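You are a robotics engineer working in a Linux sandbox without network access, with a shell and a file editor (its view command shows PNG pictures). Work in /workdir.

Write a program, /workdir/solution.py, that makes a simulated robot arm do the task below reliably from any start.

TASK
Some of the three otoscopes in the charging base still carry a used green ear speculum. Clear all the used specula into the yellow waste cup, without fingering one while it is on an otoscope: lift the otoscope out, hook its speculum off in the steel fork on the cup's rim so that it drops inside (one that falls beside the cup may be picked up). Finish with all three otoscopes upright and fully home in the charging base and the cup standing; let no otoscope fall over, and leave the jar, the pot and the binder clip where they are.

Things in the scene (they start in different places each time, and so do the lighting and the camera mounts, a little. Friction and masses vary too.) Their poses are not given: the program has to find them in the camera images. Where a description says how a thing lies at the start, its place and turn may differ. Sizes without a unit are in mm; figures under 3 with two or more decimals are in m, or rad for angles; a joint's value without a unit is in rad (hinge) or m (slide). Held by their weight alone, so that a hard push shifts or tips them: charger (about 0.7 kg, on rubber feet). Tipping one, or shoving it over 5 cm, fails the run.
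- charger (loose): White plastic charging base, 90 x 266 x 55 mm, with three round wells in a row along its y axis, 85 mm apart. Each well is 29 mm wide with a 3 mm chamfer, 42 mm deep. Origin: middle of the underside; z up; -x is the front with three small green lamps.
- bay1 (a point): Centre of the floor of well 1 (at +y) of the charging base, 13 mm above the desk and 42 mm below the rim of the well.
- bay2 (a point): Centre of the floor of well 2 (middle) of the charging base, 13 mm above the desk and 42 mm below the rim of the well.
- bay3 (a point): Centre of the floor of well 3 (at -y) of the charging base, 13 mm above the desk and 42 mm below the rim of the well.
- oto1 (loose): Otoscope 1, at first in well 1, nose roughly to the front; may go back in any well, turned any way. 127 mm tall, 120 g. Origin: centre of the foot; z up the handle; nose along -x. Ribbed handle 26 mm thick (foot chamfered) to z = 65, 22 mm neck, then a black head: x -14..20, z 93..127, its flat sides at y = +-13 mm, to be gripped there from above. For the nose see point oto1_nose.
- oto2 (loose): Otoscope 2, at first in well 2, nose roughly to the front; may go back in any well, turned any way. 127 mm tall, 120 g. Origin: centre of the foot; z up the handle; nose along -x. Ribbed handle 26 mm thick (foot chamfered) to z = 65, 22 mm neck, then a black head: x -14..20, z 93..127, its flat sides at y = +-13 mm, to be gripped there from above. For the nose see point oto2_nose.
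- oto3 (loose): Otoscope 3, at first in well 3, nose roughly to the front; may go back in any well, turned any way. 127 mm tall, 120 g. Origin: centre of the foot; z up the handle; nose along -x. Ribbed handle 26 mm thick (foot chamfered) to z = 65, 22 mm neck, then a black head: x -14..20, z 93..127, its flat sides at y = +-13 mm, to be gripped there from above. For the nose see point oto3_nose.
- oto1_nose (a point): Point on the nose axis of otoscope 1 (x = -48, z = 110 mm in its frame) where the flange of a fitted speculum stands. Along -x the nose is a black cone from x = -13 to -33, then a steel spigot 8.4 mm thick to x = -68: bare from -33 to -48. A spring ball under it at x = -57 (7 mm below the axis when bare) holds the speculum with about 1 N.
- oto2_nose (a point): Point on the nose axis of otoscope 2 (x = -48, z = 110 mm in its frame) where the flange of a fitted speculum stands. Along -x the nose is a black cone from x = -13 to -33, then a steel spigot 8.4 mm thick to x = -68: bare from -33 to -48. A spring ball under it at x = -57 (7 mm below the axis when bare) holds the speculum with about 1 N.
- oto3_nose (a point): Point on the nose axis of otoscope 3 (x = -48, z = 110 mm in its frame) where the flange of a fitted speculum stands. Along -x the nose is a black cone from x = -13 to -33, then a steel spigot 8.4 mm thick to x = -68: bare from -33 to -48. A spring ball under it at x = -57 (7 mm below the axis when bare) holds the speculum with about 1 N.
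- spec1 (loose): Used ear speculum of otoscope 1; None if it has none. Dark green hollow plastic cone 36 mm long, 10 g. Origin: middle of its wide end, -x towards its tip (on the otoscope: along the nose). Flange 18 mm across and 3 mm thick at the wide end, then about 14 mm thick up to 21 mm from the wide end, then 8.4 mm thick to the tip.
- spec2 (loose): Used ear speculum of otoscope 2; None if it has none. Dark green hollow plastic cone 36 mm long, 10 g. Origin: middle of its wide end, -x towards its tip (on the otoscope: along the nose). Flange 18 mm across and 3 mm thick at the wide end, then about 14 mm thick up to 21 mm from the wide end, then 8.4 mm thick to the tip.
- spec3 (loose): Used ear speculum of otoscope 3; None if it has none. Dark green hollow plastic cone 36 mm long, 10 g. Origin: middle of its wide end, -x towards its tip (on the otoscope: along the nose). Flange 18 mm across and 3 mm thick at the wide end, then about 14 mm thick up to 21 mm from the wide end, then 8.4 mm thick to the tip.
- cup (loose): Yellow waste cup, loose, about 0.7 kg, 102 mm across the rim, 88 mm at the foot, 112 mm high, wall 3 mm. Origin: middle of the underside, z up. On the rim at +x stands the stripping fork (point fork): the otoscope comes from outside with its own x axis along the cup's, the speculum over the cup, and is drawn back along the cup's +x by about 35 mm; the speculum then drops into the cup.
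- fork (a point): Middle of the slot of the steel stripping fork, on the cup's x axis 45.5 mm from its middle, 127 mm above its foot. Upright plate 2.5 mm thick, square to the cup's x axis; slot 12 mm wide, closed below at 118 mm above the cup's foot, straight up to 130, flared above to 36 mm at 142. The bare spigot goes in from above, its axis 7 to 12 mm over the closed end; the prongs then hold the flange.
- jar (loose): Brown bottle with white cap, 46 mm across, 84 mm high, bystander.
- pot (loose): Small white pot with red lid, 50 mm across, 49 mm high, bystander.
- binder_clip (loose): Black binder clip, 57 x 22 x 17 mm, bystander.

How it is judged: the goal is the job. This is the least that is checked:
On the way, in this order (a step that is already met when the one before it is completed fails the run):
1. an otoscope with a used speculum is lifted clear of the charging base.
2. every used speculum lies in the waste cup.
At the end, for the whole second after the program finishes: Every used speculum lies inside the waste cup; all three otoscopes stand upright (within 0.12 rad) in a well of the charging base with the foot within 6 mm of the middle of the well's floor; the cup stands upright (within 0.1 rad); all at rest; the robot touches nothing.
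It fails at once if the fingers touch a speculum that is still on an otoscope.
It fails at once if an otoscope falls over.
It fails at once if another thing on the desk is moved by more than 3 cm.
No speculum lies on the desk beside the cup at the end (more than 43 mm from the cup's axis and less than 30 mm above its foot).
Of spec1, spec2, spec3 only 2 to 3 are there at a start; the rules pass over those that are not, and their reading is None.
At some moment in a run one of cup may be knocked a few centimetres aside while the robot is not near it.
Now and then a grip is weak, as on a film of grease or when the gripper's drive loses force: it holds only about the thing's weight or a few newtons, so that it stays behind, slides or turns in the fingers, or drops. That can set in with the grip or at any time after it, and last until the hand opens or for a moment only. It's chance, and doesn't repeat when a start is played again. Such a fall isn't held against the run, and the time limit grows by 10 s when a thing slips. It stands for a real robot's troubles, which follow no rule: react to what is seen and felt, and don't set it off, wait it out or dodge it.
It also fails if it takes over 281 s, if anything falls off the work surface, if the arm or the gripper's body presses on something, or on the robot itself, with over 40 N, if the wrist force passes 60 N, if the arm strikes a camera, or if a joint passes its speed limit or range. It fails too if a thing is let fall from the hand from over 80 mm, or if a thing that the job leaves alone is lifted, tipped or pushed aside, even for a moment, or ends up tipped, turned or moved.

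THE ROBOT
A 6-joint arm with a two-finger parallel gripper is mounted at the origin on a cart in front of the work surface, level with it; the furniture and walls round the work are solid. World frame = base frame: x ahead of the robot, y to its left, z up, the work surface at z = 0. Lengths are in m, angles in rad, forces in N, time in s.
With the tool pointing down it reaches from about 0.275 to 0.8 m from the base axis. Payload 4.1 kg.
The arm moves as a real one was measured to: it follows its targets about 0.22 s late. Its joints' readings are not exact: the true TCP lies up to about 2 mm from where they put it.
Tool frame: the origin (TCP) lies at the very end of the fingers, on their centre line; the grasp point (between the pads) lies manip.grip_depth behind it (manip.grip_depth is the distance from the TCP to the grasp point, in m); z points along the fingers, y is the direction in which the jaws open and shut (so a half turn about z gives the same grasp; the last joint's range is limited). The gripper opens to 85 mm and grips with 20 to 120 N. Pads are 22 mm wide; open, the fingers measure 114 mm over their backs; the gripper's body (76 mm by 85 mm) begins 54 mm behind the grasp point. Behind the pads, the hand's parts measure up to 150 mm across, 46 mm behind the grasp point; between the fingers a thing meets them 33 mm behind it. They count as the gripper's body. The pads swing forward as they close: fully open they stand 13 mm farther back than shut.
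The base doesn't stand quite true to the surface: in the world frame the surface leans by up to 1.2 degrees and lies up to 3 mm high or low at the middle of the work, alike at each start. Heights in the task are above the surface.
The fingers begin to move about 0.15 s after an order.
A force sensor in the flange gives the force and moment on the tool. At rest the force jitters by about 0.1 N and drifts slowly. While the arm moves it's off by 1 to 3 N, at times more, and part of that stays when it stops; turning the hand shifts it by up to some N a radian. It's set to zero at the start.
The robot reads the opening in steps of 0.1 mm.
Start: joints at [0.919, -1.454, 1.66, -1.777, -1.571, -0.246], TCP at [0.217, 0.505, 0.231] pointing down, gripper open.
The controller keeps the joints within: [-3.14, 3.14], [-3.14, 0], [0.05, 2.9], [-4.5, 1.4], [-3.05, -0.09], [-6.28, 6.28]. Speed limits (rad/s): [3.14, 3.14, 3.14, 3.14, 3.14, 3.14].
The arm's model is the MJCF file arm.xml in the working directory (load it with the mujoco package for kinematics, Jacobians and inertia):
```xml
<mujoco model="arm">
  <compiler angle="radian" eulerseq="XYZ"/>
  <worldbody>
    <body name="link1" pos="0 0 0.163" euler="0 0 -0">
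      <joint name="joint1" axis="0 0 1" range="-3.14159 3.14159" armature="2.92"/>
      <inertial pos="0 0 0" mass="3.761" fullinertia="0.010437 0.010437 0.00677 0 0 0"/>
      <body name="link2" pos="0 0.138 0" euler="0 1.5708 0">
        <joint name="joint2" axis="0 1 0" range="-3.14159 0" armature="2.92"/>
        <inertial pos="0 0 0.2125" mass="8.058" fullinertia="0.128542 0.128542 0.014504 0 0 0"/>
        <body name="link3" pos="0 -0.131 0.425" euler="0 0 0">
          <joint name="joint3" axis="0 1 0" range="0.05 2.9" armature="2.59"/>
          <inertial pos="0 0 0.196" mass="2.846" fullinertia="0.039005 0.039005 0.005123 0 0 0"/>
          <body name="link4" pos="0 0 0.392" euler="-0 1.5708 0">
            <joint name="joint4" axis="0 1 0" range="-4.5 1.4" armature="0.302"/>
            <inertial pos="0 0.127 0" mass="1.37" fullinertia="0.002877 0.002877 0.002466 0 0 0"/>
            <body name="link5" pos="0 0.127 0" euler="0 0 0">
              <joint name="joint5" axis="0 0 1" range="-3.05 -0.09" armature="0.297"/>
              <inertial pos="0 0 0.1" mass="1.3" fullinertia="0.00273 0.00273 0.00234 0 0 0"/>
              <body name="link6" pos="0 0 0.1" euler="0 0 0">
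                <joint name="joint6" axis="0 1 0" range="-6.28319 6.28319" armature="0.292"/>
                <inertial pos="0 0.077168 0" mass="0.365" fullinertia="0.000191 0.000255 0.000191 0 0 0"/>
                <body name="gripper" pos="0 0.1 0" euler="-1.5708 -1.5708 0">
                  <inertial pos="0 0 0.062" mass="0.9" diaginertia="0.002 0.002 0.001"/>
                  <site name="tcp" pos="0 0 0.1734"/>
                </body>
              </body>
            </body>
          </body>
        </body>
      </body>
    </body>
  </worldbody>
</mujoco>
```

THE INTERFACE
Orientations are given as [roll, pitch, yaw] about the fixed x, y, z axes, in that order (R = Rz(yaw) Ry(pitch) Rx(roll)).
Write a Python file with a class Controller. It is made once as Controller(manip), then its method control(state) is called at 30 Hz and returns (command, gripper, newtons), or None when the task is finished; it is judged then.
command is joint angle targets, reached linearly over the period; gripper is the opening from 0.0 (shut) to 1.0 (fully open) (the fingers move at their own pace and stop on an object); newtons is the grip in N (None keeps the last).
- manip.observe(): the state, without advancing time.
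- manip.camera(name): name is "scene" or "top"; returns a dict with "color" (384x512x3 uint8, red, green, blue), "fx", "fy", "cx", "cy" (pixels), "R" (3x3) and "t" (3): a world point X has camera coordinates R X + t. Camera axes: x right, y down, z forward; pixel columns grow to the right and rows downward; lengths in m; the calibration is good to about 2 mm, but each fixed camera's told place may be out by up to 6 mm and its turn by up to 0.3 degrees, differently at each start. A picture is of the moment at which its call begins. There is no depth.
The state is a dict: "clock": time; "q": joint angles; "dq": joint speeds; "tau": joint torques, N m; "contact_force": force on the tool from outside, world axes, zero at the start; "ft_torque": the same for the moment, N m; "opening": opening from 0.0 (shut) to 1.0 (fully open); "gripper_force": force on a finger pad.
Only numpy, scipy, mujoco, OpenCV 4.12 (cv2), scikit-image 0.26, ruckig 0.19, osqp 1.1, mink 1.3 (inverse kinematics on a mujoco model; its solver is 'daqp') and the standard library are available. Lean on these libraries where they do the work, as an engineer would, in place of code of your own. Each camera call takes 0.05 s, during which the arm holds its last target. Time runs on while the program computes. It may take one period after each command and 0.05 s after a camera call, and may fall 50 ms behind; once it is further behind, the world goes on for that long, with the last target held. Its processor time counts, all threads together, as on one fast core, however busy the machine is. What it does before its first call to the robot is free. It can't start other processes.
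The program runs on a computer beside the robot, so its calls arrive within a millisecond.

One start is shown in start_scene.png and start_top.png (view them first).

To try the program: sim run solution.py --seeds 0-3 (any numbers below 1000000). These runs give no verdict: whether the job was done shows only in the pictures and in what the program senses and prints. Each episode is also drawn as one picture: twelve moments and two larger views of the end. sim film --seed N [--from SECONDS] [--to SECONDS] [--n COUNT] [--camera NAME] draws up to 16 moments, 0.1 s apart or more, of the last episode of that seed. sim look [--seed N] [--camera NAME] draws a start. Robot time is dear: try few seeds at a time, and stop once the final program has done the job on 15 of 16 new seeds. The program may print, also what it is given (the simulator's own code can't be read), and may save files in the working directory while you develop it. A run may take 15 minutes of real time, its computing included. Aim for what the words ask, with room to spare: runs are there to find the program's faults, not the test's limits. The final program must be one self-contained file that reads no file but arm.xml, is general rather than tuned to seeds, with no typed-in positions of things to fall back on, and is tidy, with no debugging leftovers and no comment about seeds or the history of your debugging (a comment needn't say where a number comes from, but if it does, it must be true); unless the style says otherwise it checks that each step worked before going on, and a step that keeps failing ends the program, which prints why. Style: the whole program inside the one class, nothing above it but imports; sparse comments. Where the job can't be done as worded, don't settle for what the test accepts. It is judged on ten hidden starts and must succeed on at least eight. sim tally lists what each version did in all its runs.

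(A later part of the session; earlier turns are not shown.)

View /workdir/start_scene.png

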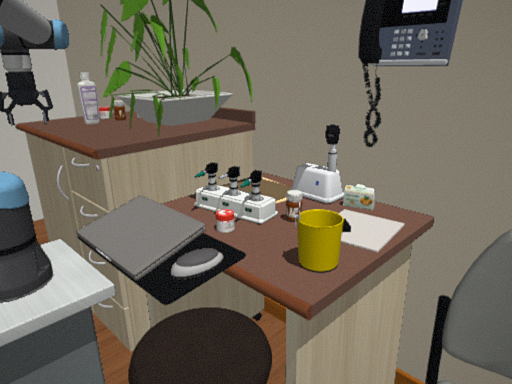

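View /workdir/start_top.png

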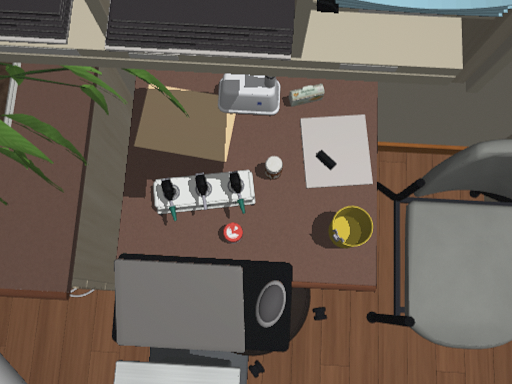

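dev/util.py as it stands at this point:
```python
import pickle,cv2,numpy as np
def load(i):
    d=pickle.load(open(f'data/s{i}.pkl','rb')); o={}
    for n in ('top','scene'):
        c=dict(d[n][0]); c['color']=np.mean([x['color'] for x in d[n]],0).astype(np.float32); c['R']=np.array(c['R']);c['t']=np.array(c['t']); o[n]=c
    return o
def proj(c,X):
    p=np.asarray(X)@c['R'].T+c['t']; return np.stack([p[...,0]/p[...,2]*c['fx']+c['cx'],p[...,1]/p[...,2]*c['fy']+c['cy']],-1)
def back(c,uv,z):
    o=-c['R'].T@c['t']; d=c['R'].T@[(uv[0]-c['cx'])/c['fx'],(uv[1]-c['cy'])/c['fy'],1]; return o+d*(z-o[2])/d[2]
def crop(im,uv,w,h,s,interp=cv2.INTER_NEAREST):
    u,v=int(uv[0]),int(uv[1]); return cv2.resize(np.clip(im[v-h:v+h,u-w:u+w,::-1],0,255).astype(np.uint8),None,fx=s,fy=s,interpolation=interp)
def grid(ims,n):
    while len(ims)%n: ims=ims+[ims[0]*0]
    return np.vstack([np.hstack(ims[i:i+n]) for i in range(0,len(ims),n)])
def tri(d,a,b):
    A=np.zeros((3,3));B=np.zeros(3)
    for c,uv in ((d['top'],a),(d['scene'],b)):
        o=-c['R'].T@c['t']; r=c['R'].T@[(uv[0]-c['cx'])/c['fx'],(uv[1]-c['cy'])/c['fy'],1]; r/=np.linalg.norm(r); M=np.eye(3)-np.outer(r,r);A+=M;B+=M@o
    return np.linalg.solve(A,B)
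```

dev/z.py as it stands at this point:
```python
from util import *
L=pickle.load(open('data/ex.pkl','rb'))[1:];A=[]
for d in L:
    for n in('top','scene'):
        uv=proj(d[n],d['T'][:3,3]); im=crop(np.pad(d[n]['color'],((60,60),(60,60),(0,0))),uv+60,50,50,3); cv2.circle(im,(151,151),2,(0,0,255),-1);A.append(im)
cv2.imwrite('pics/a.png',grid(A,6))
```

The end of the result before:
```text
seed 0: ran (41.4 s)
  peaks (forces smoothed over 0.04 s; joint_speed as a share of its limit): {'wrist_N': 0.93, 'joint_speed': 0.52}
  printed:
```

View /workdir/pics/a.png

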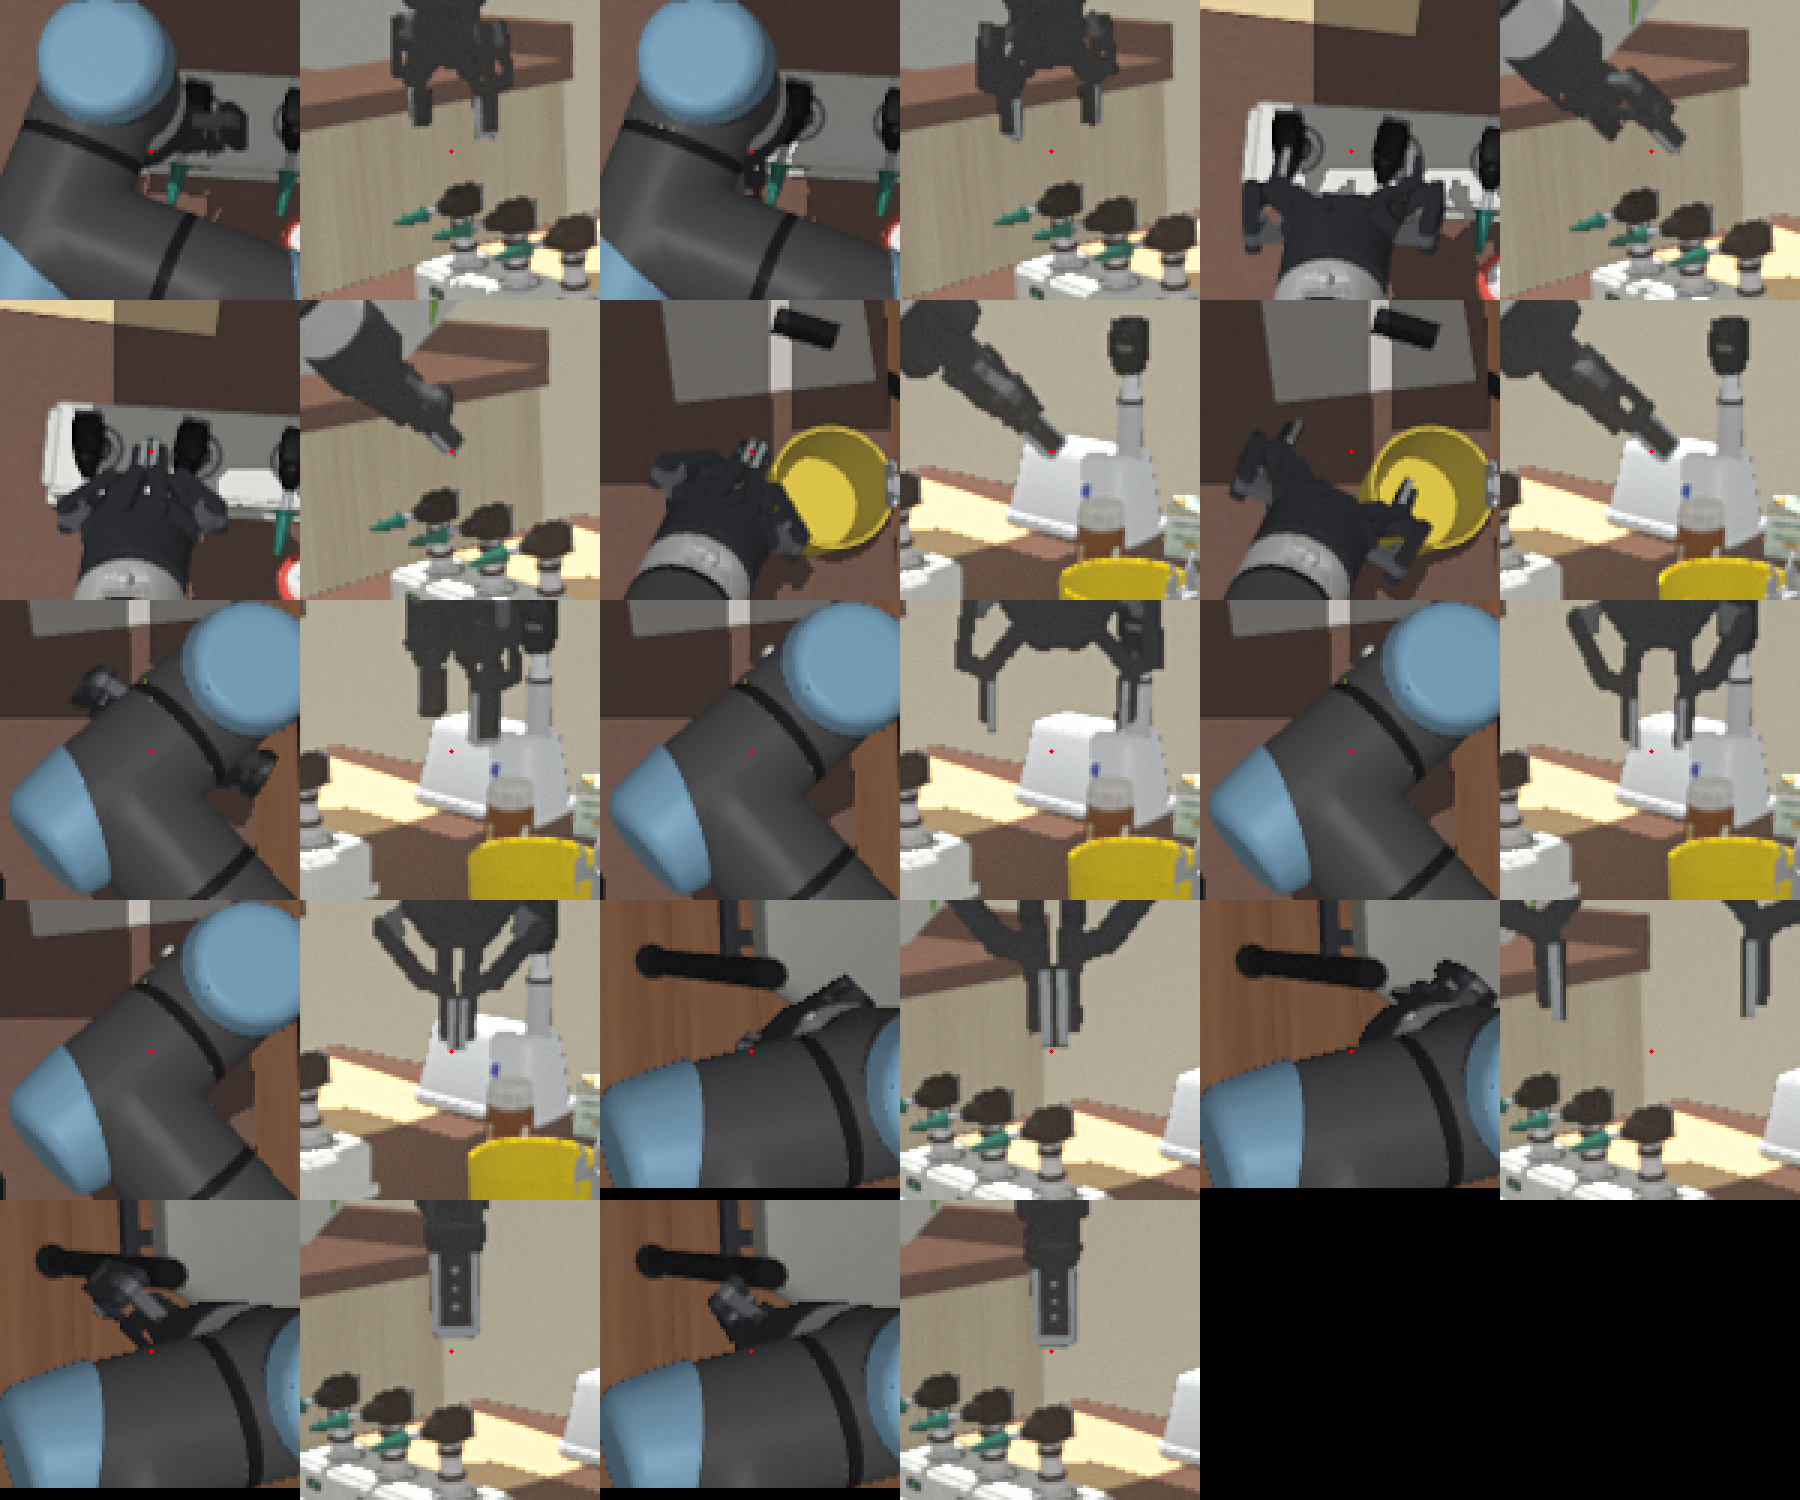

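```bash
cd /workdir; cat > dev/vision.txt <<'E'
    # ---------------------------------------------------------------- cameras

    def look(self, names=("top", "scene"), frames=2):
        """Averaged pictures with the calibrated camera poses."""
        views = {}
        for name in names:
            shots = [self.manip.camera(name) for _ in range(frames)]
            view = dict(shots[0], name=name)
            view["color"] = sum(s["color"].astype(np.float32) for s in shots) / frames
            views[name] = self.corrected(view, self.camera_fix[name])
        return views

    @staticmethod
    def corrected(view, fix):
        R, t = np.array(view["R"]), np.array(view["t"])
        eye = -R.T @ t + fix[:3]
        R = Rotation.from_rotvec(fix[3:]).as_matrix() @ R
        return dict(view, R=R, t=-R @ eye, eye=eye)

    @staticmethod
    def project(view, points):
        p = points @ view["R"].T + view["t"]
        return p[..., :2] / p[..., 2:] * (view["fx"], view["fy"]) + (view["cx"], view["cy"])

    @staticmethod
    def unproject(view, uv, z):
        xy = (np.asarray(uv, float) - (view["cx"], view["cy"])) / (view["fx"], view["fy"])
        ray = np.concatenate([xy, np.ones_like(xy[..., :1])], -1) @ view["R"]
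        return view["eye"] + ray * (z - view["eye"][2]) / ray[..., 2:]

    def sample(self, view, image, points):
        u, v = np.moveaxis(self.project(view, points), -1, 0)
        return ndimage.map_coordinates(image, [v, u], order=1, mode="nearest")

    @staticmethod
    def blobs(mask, least):
        """Pixel coordinates of each connected patch, largest first."""
        _, labels, stats, _ = cv2.connectedComponentsWithStats(mask.astype(np.uint8))
        order = 1 + np.argsort(-stats[1:, cv2.CC_STAT_AREA])
        return [np.argwhere(labels == k)[:, ::-1] for k in order if stats[k, cv2.CC_STAT_AREA] >= least]

    @staticmethod
    def yellowness(view):
        r, g, b = cv2.split(view["color"])
        return (1.5 * g - 0.5 * r - b) / (r + g + b + 10) * (g < 1.2 * r)

    @staticmethod
    def greenness(view):
        r, g, b = cv2.split(view["color"])
        return np.minimum(g - r, 1.5 * (b - r)) / (g + 20) * (g > b)

    # ---------------------------------------------------------------- shapes: lists of (convex part, colour)

    @staticmethod
    def box(x, y, z):
        return np.array(list(itertools.product(x, y, z))) / 1000

    @staticmethod
    def lathe(axis, *rings, sides=16):
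        a = np.linspace(0, 2 * np.pi, sides, endpoint=False)
        points = np.vstack([np.c_[np.full(sides, at), r * np.cos(a), r * np.sin(a)] for at, r in rings])
        return np.roll(points, axis, 1) / 1000

    @staticmethod
    def apply(T, points):
        return np.asarray(points) @ T[:3, :3].T + T[:3, 3]

    def placed(self, T, shape):
        return [(self.apply(T, points), colour) for points, colour in shape]

    def build_shapes(self):
        box, lathe = self.box, self.lathe
        black, steel, green, yellow = range(4)
        self.otoscope_shape = [
            (lathe(2, (0, 11), (2, 13), (42, 13)), steel),
            (lathe(2, (42, 13), (62, 13)), steel),
            (lathe(2, (62, 13), (66, 13)), black),
            (lathe(2, (66, 11), (85, 11)), steel),
            (lathe(2, (85, 12), (89, 12)), black),
            (lathe(2, (89, 10), (94, 10)), steel),
            (box((-14, 20), (-13, 13), (96, 124)), black),
            (lathe(0, (-13, 13), (-33, 6)) + (0, 0, 0.11), black),
            (lathe(0, (-33, 4.2), (-48, 4.2)) + (0, 0, 0.11), steel)]
        self.spigot_shape = [(lathe(0, (-48, 4.2), (-68, 4.2)) + (0, 0, 0.11), steel)]
        self.speculum_shape = [(lathe(0, (0, 9), (-3, 9)), green), (lathe(0, (-3, 7.5), (-36, 3.5)), green)]
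        self.cup_shape = [
            (lathe(2, (0, 44), (112, 51), sides=40), yellow),
            (box((44.2, 46.8), (-17, 17), (106, 118)), steel),
            (box((46, 54), (-9, 9), (112, 115)), steel)]
        self.finger_shape = []
        for s in (-1, 1):
            flare = np.vstack([box((44.2, 46.8), (6 * s, 9 * s), [130]), box((44.2, 46.8), (17 * s, 20 * s), [142])])
            self.cup_shape += [(box((44.2, 46.8), (6 * s, 17 * s), (118, 130)), steel), (flare, steel)]
            self.finger_shape += [(box((-11, 11), (0.7 * s, 6.5 * s), (-37.5, 0)), steel),
                                  (box((-7.5, 7.5), (6.5 * s, 13 * s), (-37.5, -6)), black)]

    def otoscope(self, T, used, in_well=False):
        tip = self.placed(self.pose(self.FLANGE), self.speculum_shape) if used else self.spigot_shape
        return self.placed(T, self.otoscope_shape[int(in_well):] + tip)

    def window(self, view, shape, margin):
        uv = self.project(view, np.vstack([points for points, _ in shape]))
        size = np.array(view["color"].shape[1::-1])
        u0, v0 = np.clip(uv.min(0) - margin, 0, size - 2).astype(int)
        u1, v1 = np.clip(uv.max(0) + margin + 1, (u0 + 2, v0 + 2), size).astype(int)
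        return np.s_[v0:v1, u0:u1]

    def render(self, view, shape, window, fine=6):
        """The share of each pixel that each of the four colours covers."""
        rows, cols = window
        size = (cols.stop - cols.start, rows.stop - rows.start)
        canvas = np.zeros((size[1] * fine, size[0] * fine, 4), np.uint8)
        for points, colour in sorted(shape, key=lambda part: -np.linalg.norm(part[0].mean(0) - view["eye"])):
            uv = (self.project(view, points) - (cols.start, rows.start) + 0.5) * fine - 0.5
            hull = cv2.convexHull(np.rint(uv * 16).astype(np.int32))
            cv2.fillConvexPoly(canvas, hull, [255 * (c == colour) for c in range(4)], shift=4)
        cover = cv2.resize(canvas, size, interpolation=cv2.INTER_AREA).astype(np.float32) / 255
        return cv2.GaussianBlur(cover, (3, 3), 0.5)

    def patch(self, view, shape, image=None, backdrop=None, hidden_by=(), margin=3):
        """The pixels round a shape and what lies behind it; without a backdrop that is inpainted."""
        window = self.window(view, shape, margin + 3)
        image = (view["color"] if image is None else image)[window]
        away = ndimage.distance_transform_edt(self.render(view, shape, window).sum(2) < 0.3)
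        if backdrop is None:
            behind = cv2.inpaint(image.astype(np.uint8), (away < 1.5).astype(np.uint8), 1, cv2.INPAINT_NS)
        else:
            behind = backdrop[window]
        hidden = ndimage.binary_dilation(self.render(view, hidden_by, window, 2).sum(2) > 0.3)
        use = (away <= margin) & ~hidden
        return view, window, use, image[use], behind[use].astype(np.float32)

    def mismatch(self, patch, shape, palette=None):
        """Picture minus drawing; the colours are fitted unless a palette is given."""
        view, window, use, image, behind = patch
        cover = self.render(view, shape, window)[use]
        front = image - behind * (1 - cover.sum(1, keepdims=True))
        if palette is None:
            palette = np.linalg.solve(cover.T @ cover + 2 * np.eye(4), cover.T @ front + 2 * self.PALETTE)
        return (front - cover @ palette).ravel() / 20

    def fit(self, patches, shape_of, spread, step, palette=None):
        """Offsets, zero a priori, at which the drawn shape best matches the patches, and the cost there."""
        spread, step = np.array(spread), np.array(step)

        def residual(x):
            shape = shape_of(x * step)
            return np.concatenate([self.mismatch(p, shape, palette) for p in patches] + [2 * x * step / spread])

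        def jacobian(x):
            return np.column_stack([(residual(x + e) - residual(x - e)) / 2 for e in np.eye(len(x))])

        result = least_squares(residual, np.zeros(len(step)), jacobian, loss="soft_l1", x_scale=4.0,
                               ftol=1e-3, max_nfev=10)
        return result.x * step, result.cost

    # ---------------------------------------------------------------- perception

    def fingertip_pixel(self, view, backdrop, tool):
        """Where the TCP of the shut hand appears, or None if the fingers aren't made out."""
        shape = self.placed(tool, self.finger_shape)
        links = self.placed(tool, [(self.box((-14, 14), (-75, 75), (-120, -42)), 0)])
        per_pixel = view["R"][:2] * (view["R"][2] @ tool[:3, 3] + view["t"][2]) / view["fx"]

        def shifted(parts, uv):
            return [(points + uv @ per_pixel, colour) for points, colour in parts]

        def gain(uv):
            moved = tuple(slice(s.start + d, s.stop + d) for s, d in zip(window, uv[::-1]))
            image, behind = view["color"][moved].reshape(-1, 3), backdrop[moved].reshape(-1, 3)
            front = image - behind * (1 - cover.sum(1, keepdims=True))
            palette = np.linalg.solve(cover.T @ cover + 20 * np.eye(4), cover.T @ front + 20 * self.PALETTE)
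            return np.abs(image - behind).sum() - np.abs(front - cover @ palette).sum()

        window = self.window(view, shape, 2)
        cover = self.render(view, shape, window).reshape(-1, 4)
        uv = np.array(max(itertools.product(range(-7, 8), repeat=2), key=gain))
        if gain(uv) < 15 * cover.sum():
            return None
        patch = self.patch(view, shifted(shape, uv), backdrop=backdrop, hidden_by=shifted(links, uv))
        fine, _ = self.fit([patch], lambda x: shifted(shape, uv + x), [2, 2], [0.3, 0.3])
        return self.project(view, tool[:3, 3]) + uv + fine

    def cup_patch(self, view, T, hidden_by=(), margin=4):
        shape = self.placed(T, self.cup_shape)
        yellow = self.yellowness(view)
        level = max(np.percentile(yellow[self.window(view, shape, 0)], 75), 0.1)
        image = 100 * np.clip((yellow / level - 0.2) / 0.6, 0, 1)[..., None]
        return self.patch(view, shape, image, np.zeros_like(image), hidden_by, margin)

    def find_cup(self, views, hidden_by=()):
        top = views["top"]
        yellow = self.yellowness(top)
        found = [b for b in self.blobs(yellow > 0.14, 600) if np.ptp(b, axis=0).max() < 60]
        if not found:
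            raise RuntimeError("the cup is not in sight")
        middle = self.unproject(top, found[0].mean(0), 0.08)
        T = self.pose((*middle[:2], 0))
        rim = self.pose((0, 0, 0.112))

        def moved(x):
            return T @ rim @ self.pose(x[:3], *x[3:]) @ np.linalg.inv(rim)

        def cost(yaw):
            shape = self.placed(T @ self.pose(yaw=yaw), self.cup_shape)
            return sum(np.square(self.mismatch(p, shape, self.CUP_PALETTE)).sum() for p in patches)

        patches = [self.cup_patch(v, T, hidden_by, 9) for v in views.values()]
        x, _ = self.fit(patches, lambda x: self.placed(moved(x), self.cup_shape[:1]),
                        [0.02] * 3, [0.002] * 3, self.CUP_PALETTE)
        T = moved(x)
        T = T @ self.pose(yaw=min(np.arange(-np.pi, np.pi, 0.12), key=cost))
        patches = [self.cup_patch(v, T, hidden_by) for v in views.values()]
        x, _ = self.fit(patches, lambda x: self.placed(moved(x), self.cup_shape),
                        [0.01] * 3 + [0.01, 0.01, 0.3], [0.0008] * 3 + [0.012, 0.012, 0.025], self.CUP_PALETTE)
        return moved(x)

    def plan_view(self, top, image, z):
        """The top picture resampled on the level grid GRID at height z."""
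        return self.sample(top, image, self.GRID + (0, 0, z)).astype(np.float32)

    def find_charger(self, top):
        """Rough pose, from the pattern of three dark heads on a light slab with specula in front."""
        light = self.plan_view(top, np.log(top["color"][..., 2] + 10), 0.12)
        green = cv2.blur(self.plan_view(top, (self.greenness(top) > 0.2).astype(np.float32), 0.12), (9, 9))
        near_green = ndimage.distance_transform_edt(green < 0.1) * self.CELL < 0.12
        dx, dy = np.mgrid[-40:41, -40:41] * self.CELL
        best = (0.0, None)
        for yaw in np.arange(-np.pi / 2, np.pi / 2, 0.04):
            x, y = dx * np.cos(yaw) + dy * np.sin(yaw), np.abs(dy * np.cos(yaw) - dx * np.sin(yaw))
            heads = (np.abs(x + 0.003) < 0.022) & (np.minimum(y, np.abs(y - 0.085)) < 0.012)
            slab = (np.abs(x + 0.008) < 0.035) & (y < 0.125) & ~heads
            kernel = (slab / slab.sum() - heads / heads.sum()).astype(np.float32)
            score = cv2.filter2D(light, -1, kernel) * near_green
            if score.max() > best[0]:
                best = (score.max(), self.pose(self.GRID.reshape(-1, 3)[score.argmax()], yaw=yaw))
        if best[0] < 0.5:
            raise RuntimeError("the charging base with used specula is not in sight")
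        return best[1]

    def speculum_turn(self, top, T):
        """The turn about its handle at which a standing otoscope shows a speculum, or None."""
        turns = np.arange(-0.6, 0.6, 0.02)
        reach = np.linspace(0.052, 0.078, 8)[:, None]
        points = np.stack(np.broadcast_arrays(-reach * np.cos(turns), -reach * np.sin(turns), 0.11), -1)
        score = self.sample(top, self.greenness(top).clip(0), self.apply(T, points)).mean(0)
        return turns[ndimage.gaussian_filter1d(score, 2).argmax()] if score.max() > 0.14 else None

    def find_otoscopes(self, views):
        """The charger's pose, those of the otoscopes in it, and which of them carry a speculum."""
        charger = self.find_charger(views["top"])
        turns = [self.speculum_turn(views["top"], charger @ self.pose(bay)) for bay in self.BAYS]
        used = [turn is not None for turn in turns]
        seats = [self.pose(bay, yaw=turn or 0.0) for bay, turn in zip(self.BAYS, turns)]

        def moved(x):
            return charger @ self.pose(x[:3], *x[3:6]), [s @ self.pose(yaw=a) for s, a in zip(seats, x[6:])]

        def shape_of(x):
            base, turned = moved(x)
            return sum((self.otoscope(base @ s, u, True) for s, u in zip(turned, used)), [])

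        cup = self.placed(self.cup, self.cup_shape)
        for _ in range(3):
            patches = [self.patch(v, shape_of(np.zeros(9)), hidden_by=cup) for v in views.values()]
            x, _ = self.fit(patches, shape_of, [0.01] * 3 + [0.01, 0.003, 0.1] + [0.2] * 3,
                            [0.0008] * 3 + [0.008] * 3 + [0.02] * 3)
            charger, seats = moved(x)
        return charger, [charger @ s for s in seats], used

E
cat > dev/mk.py <<'E'
import itertools,numpy as np,cv2,mujoco,mink,time
from scipy import ndimage
from scipy.optimize import least_squares
from scipy.spatial.transform import Rotation
from util import *
cv2.setNumThreads(1)
src='''class C:
    FLANGE=np.array([-.048,0,.11]); BAYS=np.array([[0,y,.013] for y in(.085,0,-.085)])
    PALETTE=np.array([[25,25,25],[140,140,145],[25,110,90],[200,180,30]],float)
    CUP_PALETTE=np.array([[0],[0],[0],[100.]])
    CELL=.004
    GRID=np.stack(np.meshgrid(np.arange(.25,.85,CELL),np.arange(-.65,.25,CELL),0,indexing="ij"),-1)[:,:,0]
    @staticmethod
    def pose(p=(0, 0, 0), roll=0.0, pitch=0.0, yaw=0.0):
        T = np.eye(4)
        T[:3, :3] = Rotation.from_euler("xyz", [roll, pitch, yaw]).as_matrix()
        T[:3, 3] = p
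        return T
'''+open('dev/vision.txt').read()
exec(src); c=C(); c.build_shapes()
def views(i): return {n:c.corrected(dict(v,name=n),np.zeros(6)) for n,v in load(i).items()}
def overlay(v,shape,w,h,s):
    uv=c.project(v,np.vstack([p for p,_ in shape])); m=((uv.min(0)+uv.max(0))/2).astype(int)
    im=crop(np.pad(v['color'],((99,99),(99,99),(0,0))),m+99,w,h,s)
    for p,_ in shape:
        q=(c.project(v,p)-m+(w,h)+.5)*s-.5; cv2.polylines(im,[cv2.convexHull(np.rint(q).astype(np.int32))],True,(255,0,255),1)
    return im
def show(T): return str((T[:3,3]*1000).round(1))+str(Rotation.from_matrix(T[:3,:3]).as_euler('xyz',degrees=True).round(1))
np.set_printoptions(suppress=True,linewidth=200)
E
cat > dev/t1.py <<'E'
from mk import *
A=[];B=[]
for i in range(12):
    V=views(i);t=time.process_time(); c.cup=c.find_cup(V);t1=time.process_time(); ch,os_,used=c.find_otoscopes(V);t2=time.process_time()
    print(i,show(c.cup),show(ch),used,round(t1-t,2),round(t2-t1,2))
    A+=[overlay(v,c.placed(c.cup,c.cup_shape),31,38,5) for v in V.values()]
    if i<6:B+=[overlay(v,sum((c.otoscope(T,u,True) for T,u in zip(os_,used)),[]),52,36,6) for v in V.values()]
cv2.imwrite('pics/a.png',grid(A,6));cv2.imwrite('pics/b.png',grid(B,3))
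E
OMP_NUM_THREADS=1 python dev/t1.py
```

View /workdir/pics/a.png

View /workdir/pics/b.png

```text
0 [ 539.6 -428.1    4.6][  0.3  -0.2 -88.8] [573.4 -76.6   6.3][ 0.3 -1.9 -4.1] [True, True, True] 0.4 1.4
1 [ 523.9 -326.2   -1.6][  3.5  -4.6 -10.3] [ 582.5 -117.1    0.4][ 0.4 -1.9  0.3] [True, False, True] 0.49 2.05
2 [ 549.3 -338.6    1.9][ 0.9 -1.2 65. ] [594.9 -87.2   3.8][ 0.6  0.9 34.3] [True, True, True] 0.28 1.38
3 [ 530.8 -371.6    4.7][  -0.3    0.  -179.5] [ 567.4 -128.4    3.6][-0.5  2.7 23.4] [False, True, True] 0.28 1.46
4 [ 501.3 -426.8    3.9][-1.1 -0.6 17.3] [562.6 -29.6   4.8][-0.3 -1.  -3.3] [False, True, True] 0.52 1.28
5 [ 540.4 -348.3    4.3][-1.1  0.3 89.8] [557.2  33.4   2.6][-0.4 -0.8 21.1] [False, True, True] 0.48 1.47
6 [ 499.5 -446.9   10.5][-0.2  0.3  4.4] [ 564.4 -113.3    9. ][-0.1 -0.3 17.6] [True, True, True] 0.53 1.44
7 [ 451.  -421.    -0.2][   0.     0.1 -121.2] [550.7 -48.8   0.9][ 0.  -0.9 -2.5] [True, False, True] 0.33 0.98
8 [ 492.6 -349.5    6.7][-0.9 -0.7 27.3] [588.1 -21.    5.8][-0.5 -1.4 18.1] [True, True, True] 0.36 1.28
9 [ 545.  -334.1    5. ][ 1.  -0.3 52.8] [ 622.7 -134.8    7.7][ 0.2  0.6 32.4] [True, True, True] 0.42 2.15
10 [ 472.1 -365.7    6.9][  0.8  -0.1 -88. ] [586.3 -36.4   9.2][-0.  -1.9 23.2] [True, True, True] 0.36 1.57
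11 [ 526.6 -369.3    2.4][-0.4 -0.  94.2] [547.7 -45.1   1. ][-0.1 -2.  -3.7] [True, True, True] 0.35 1.34
```

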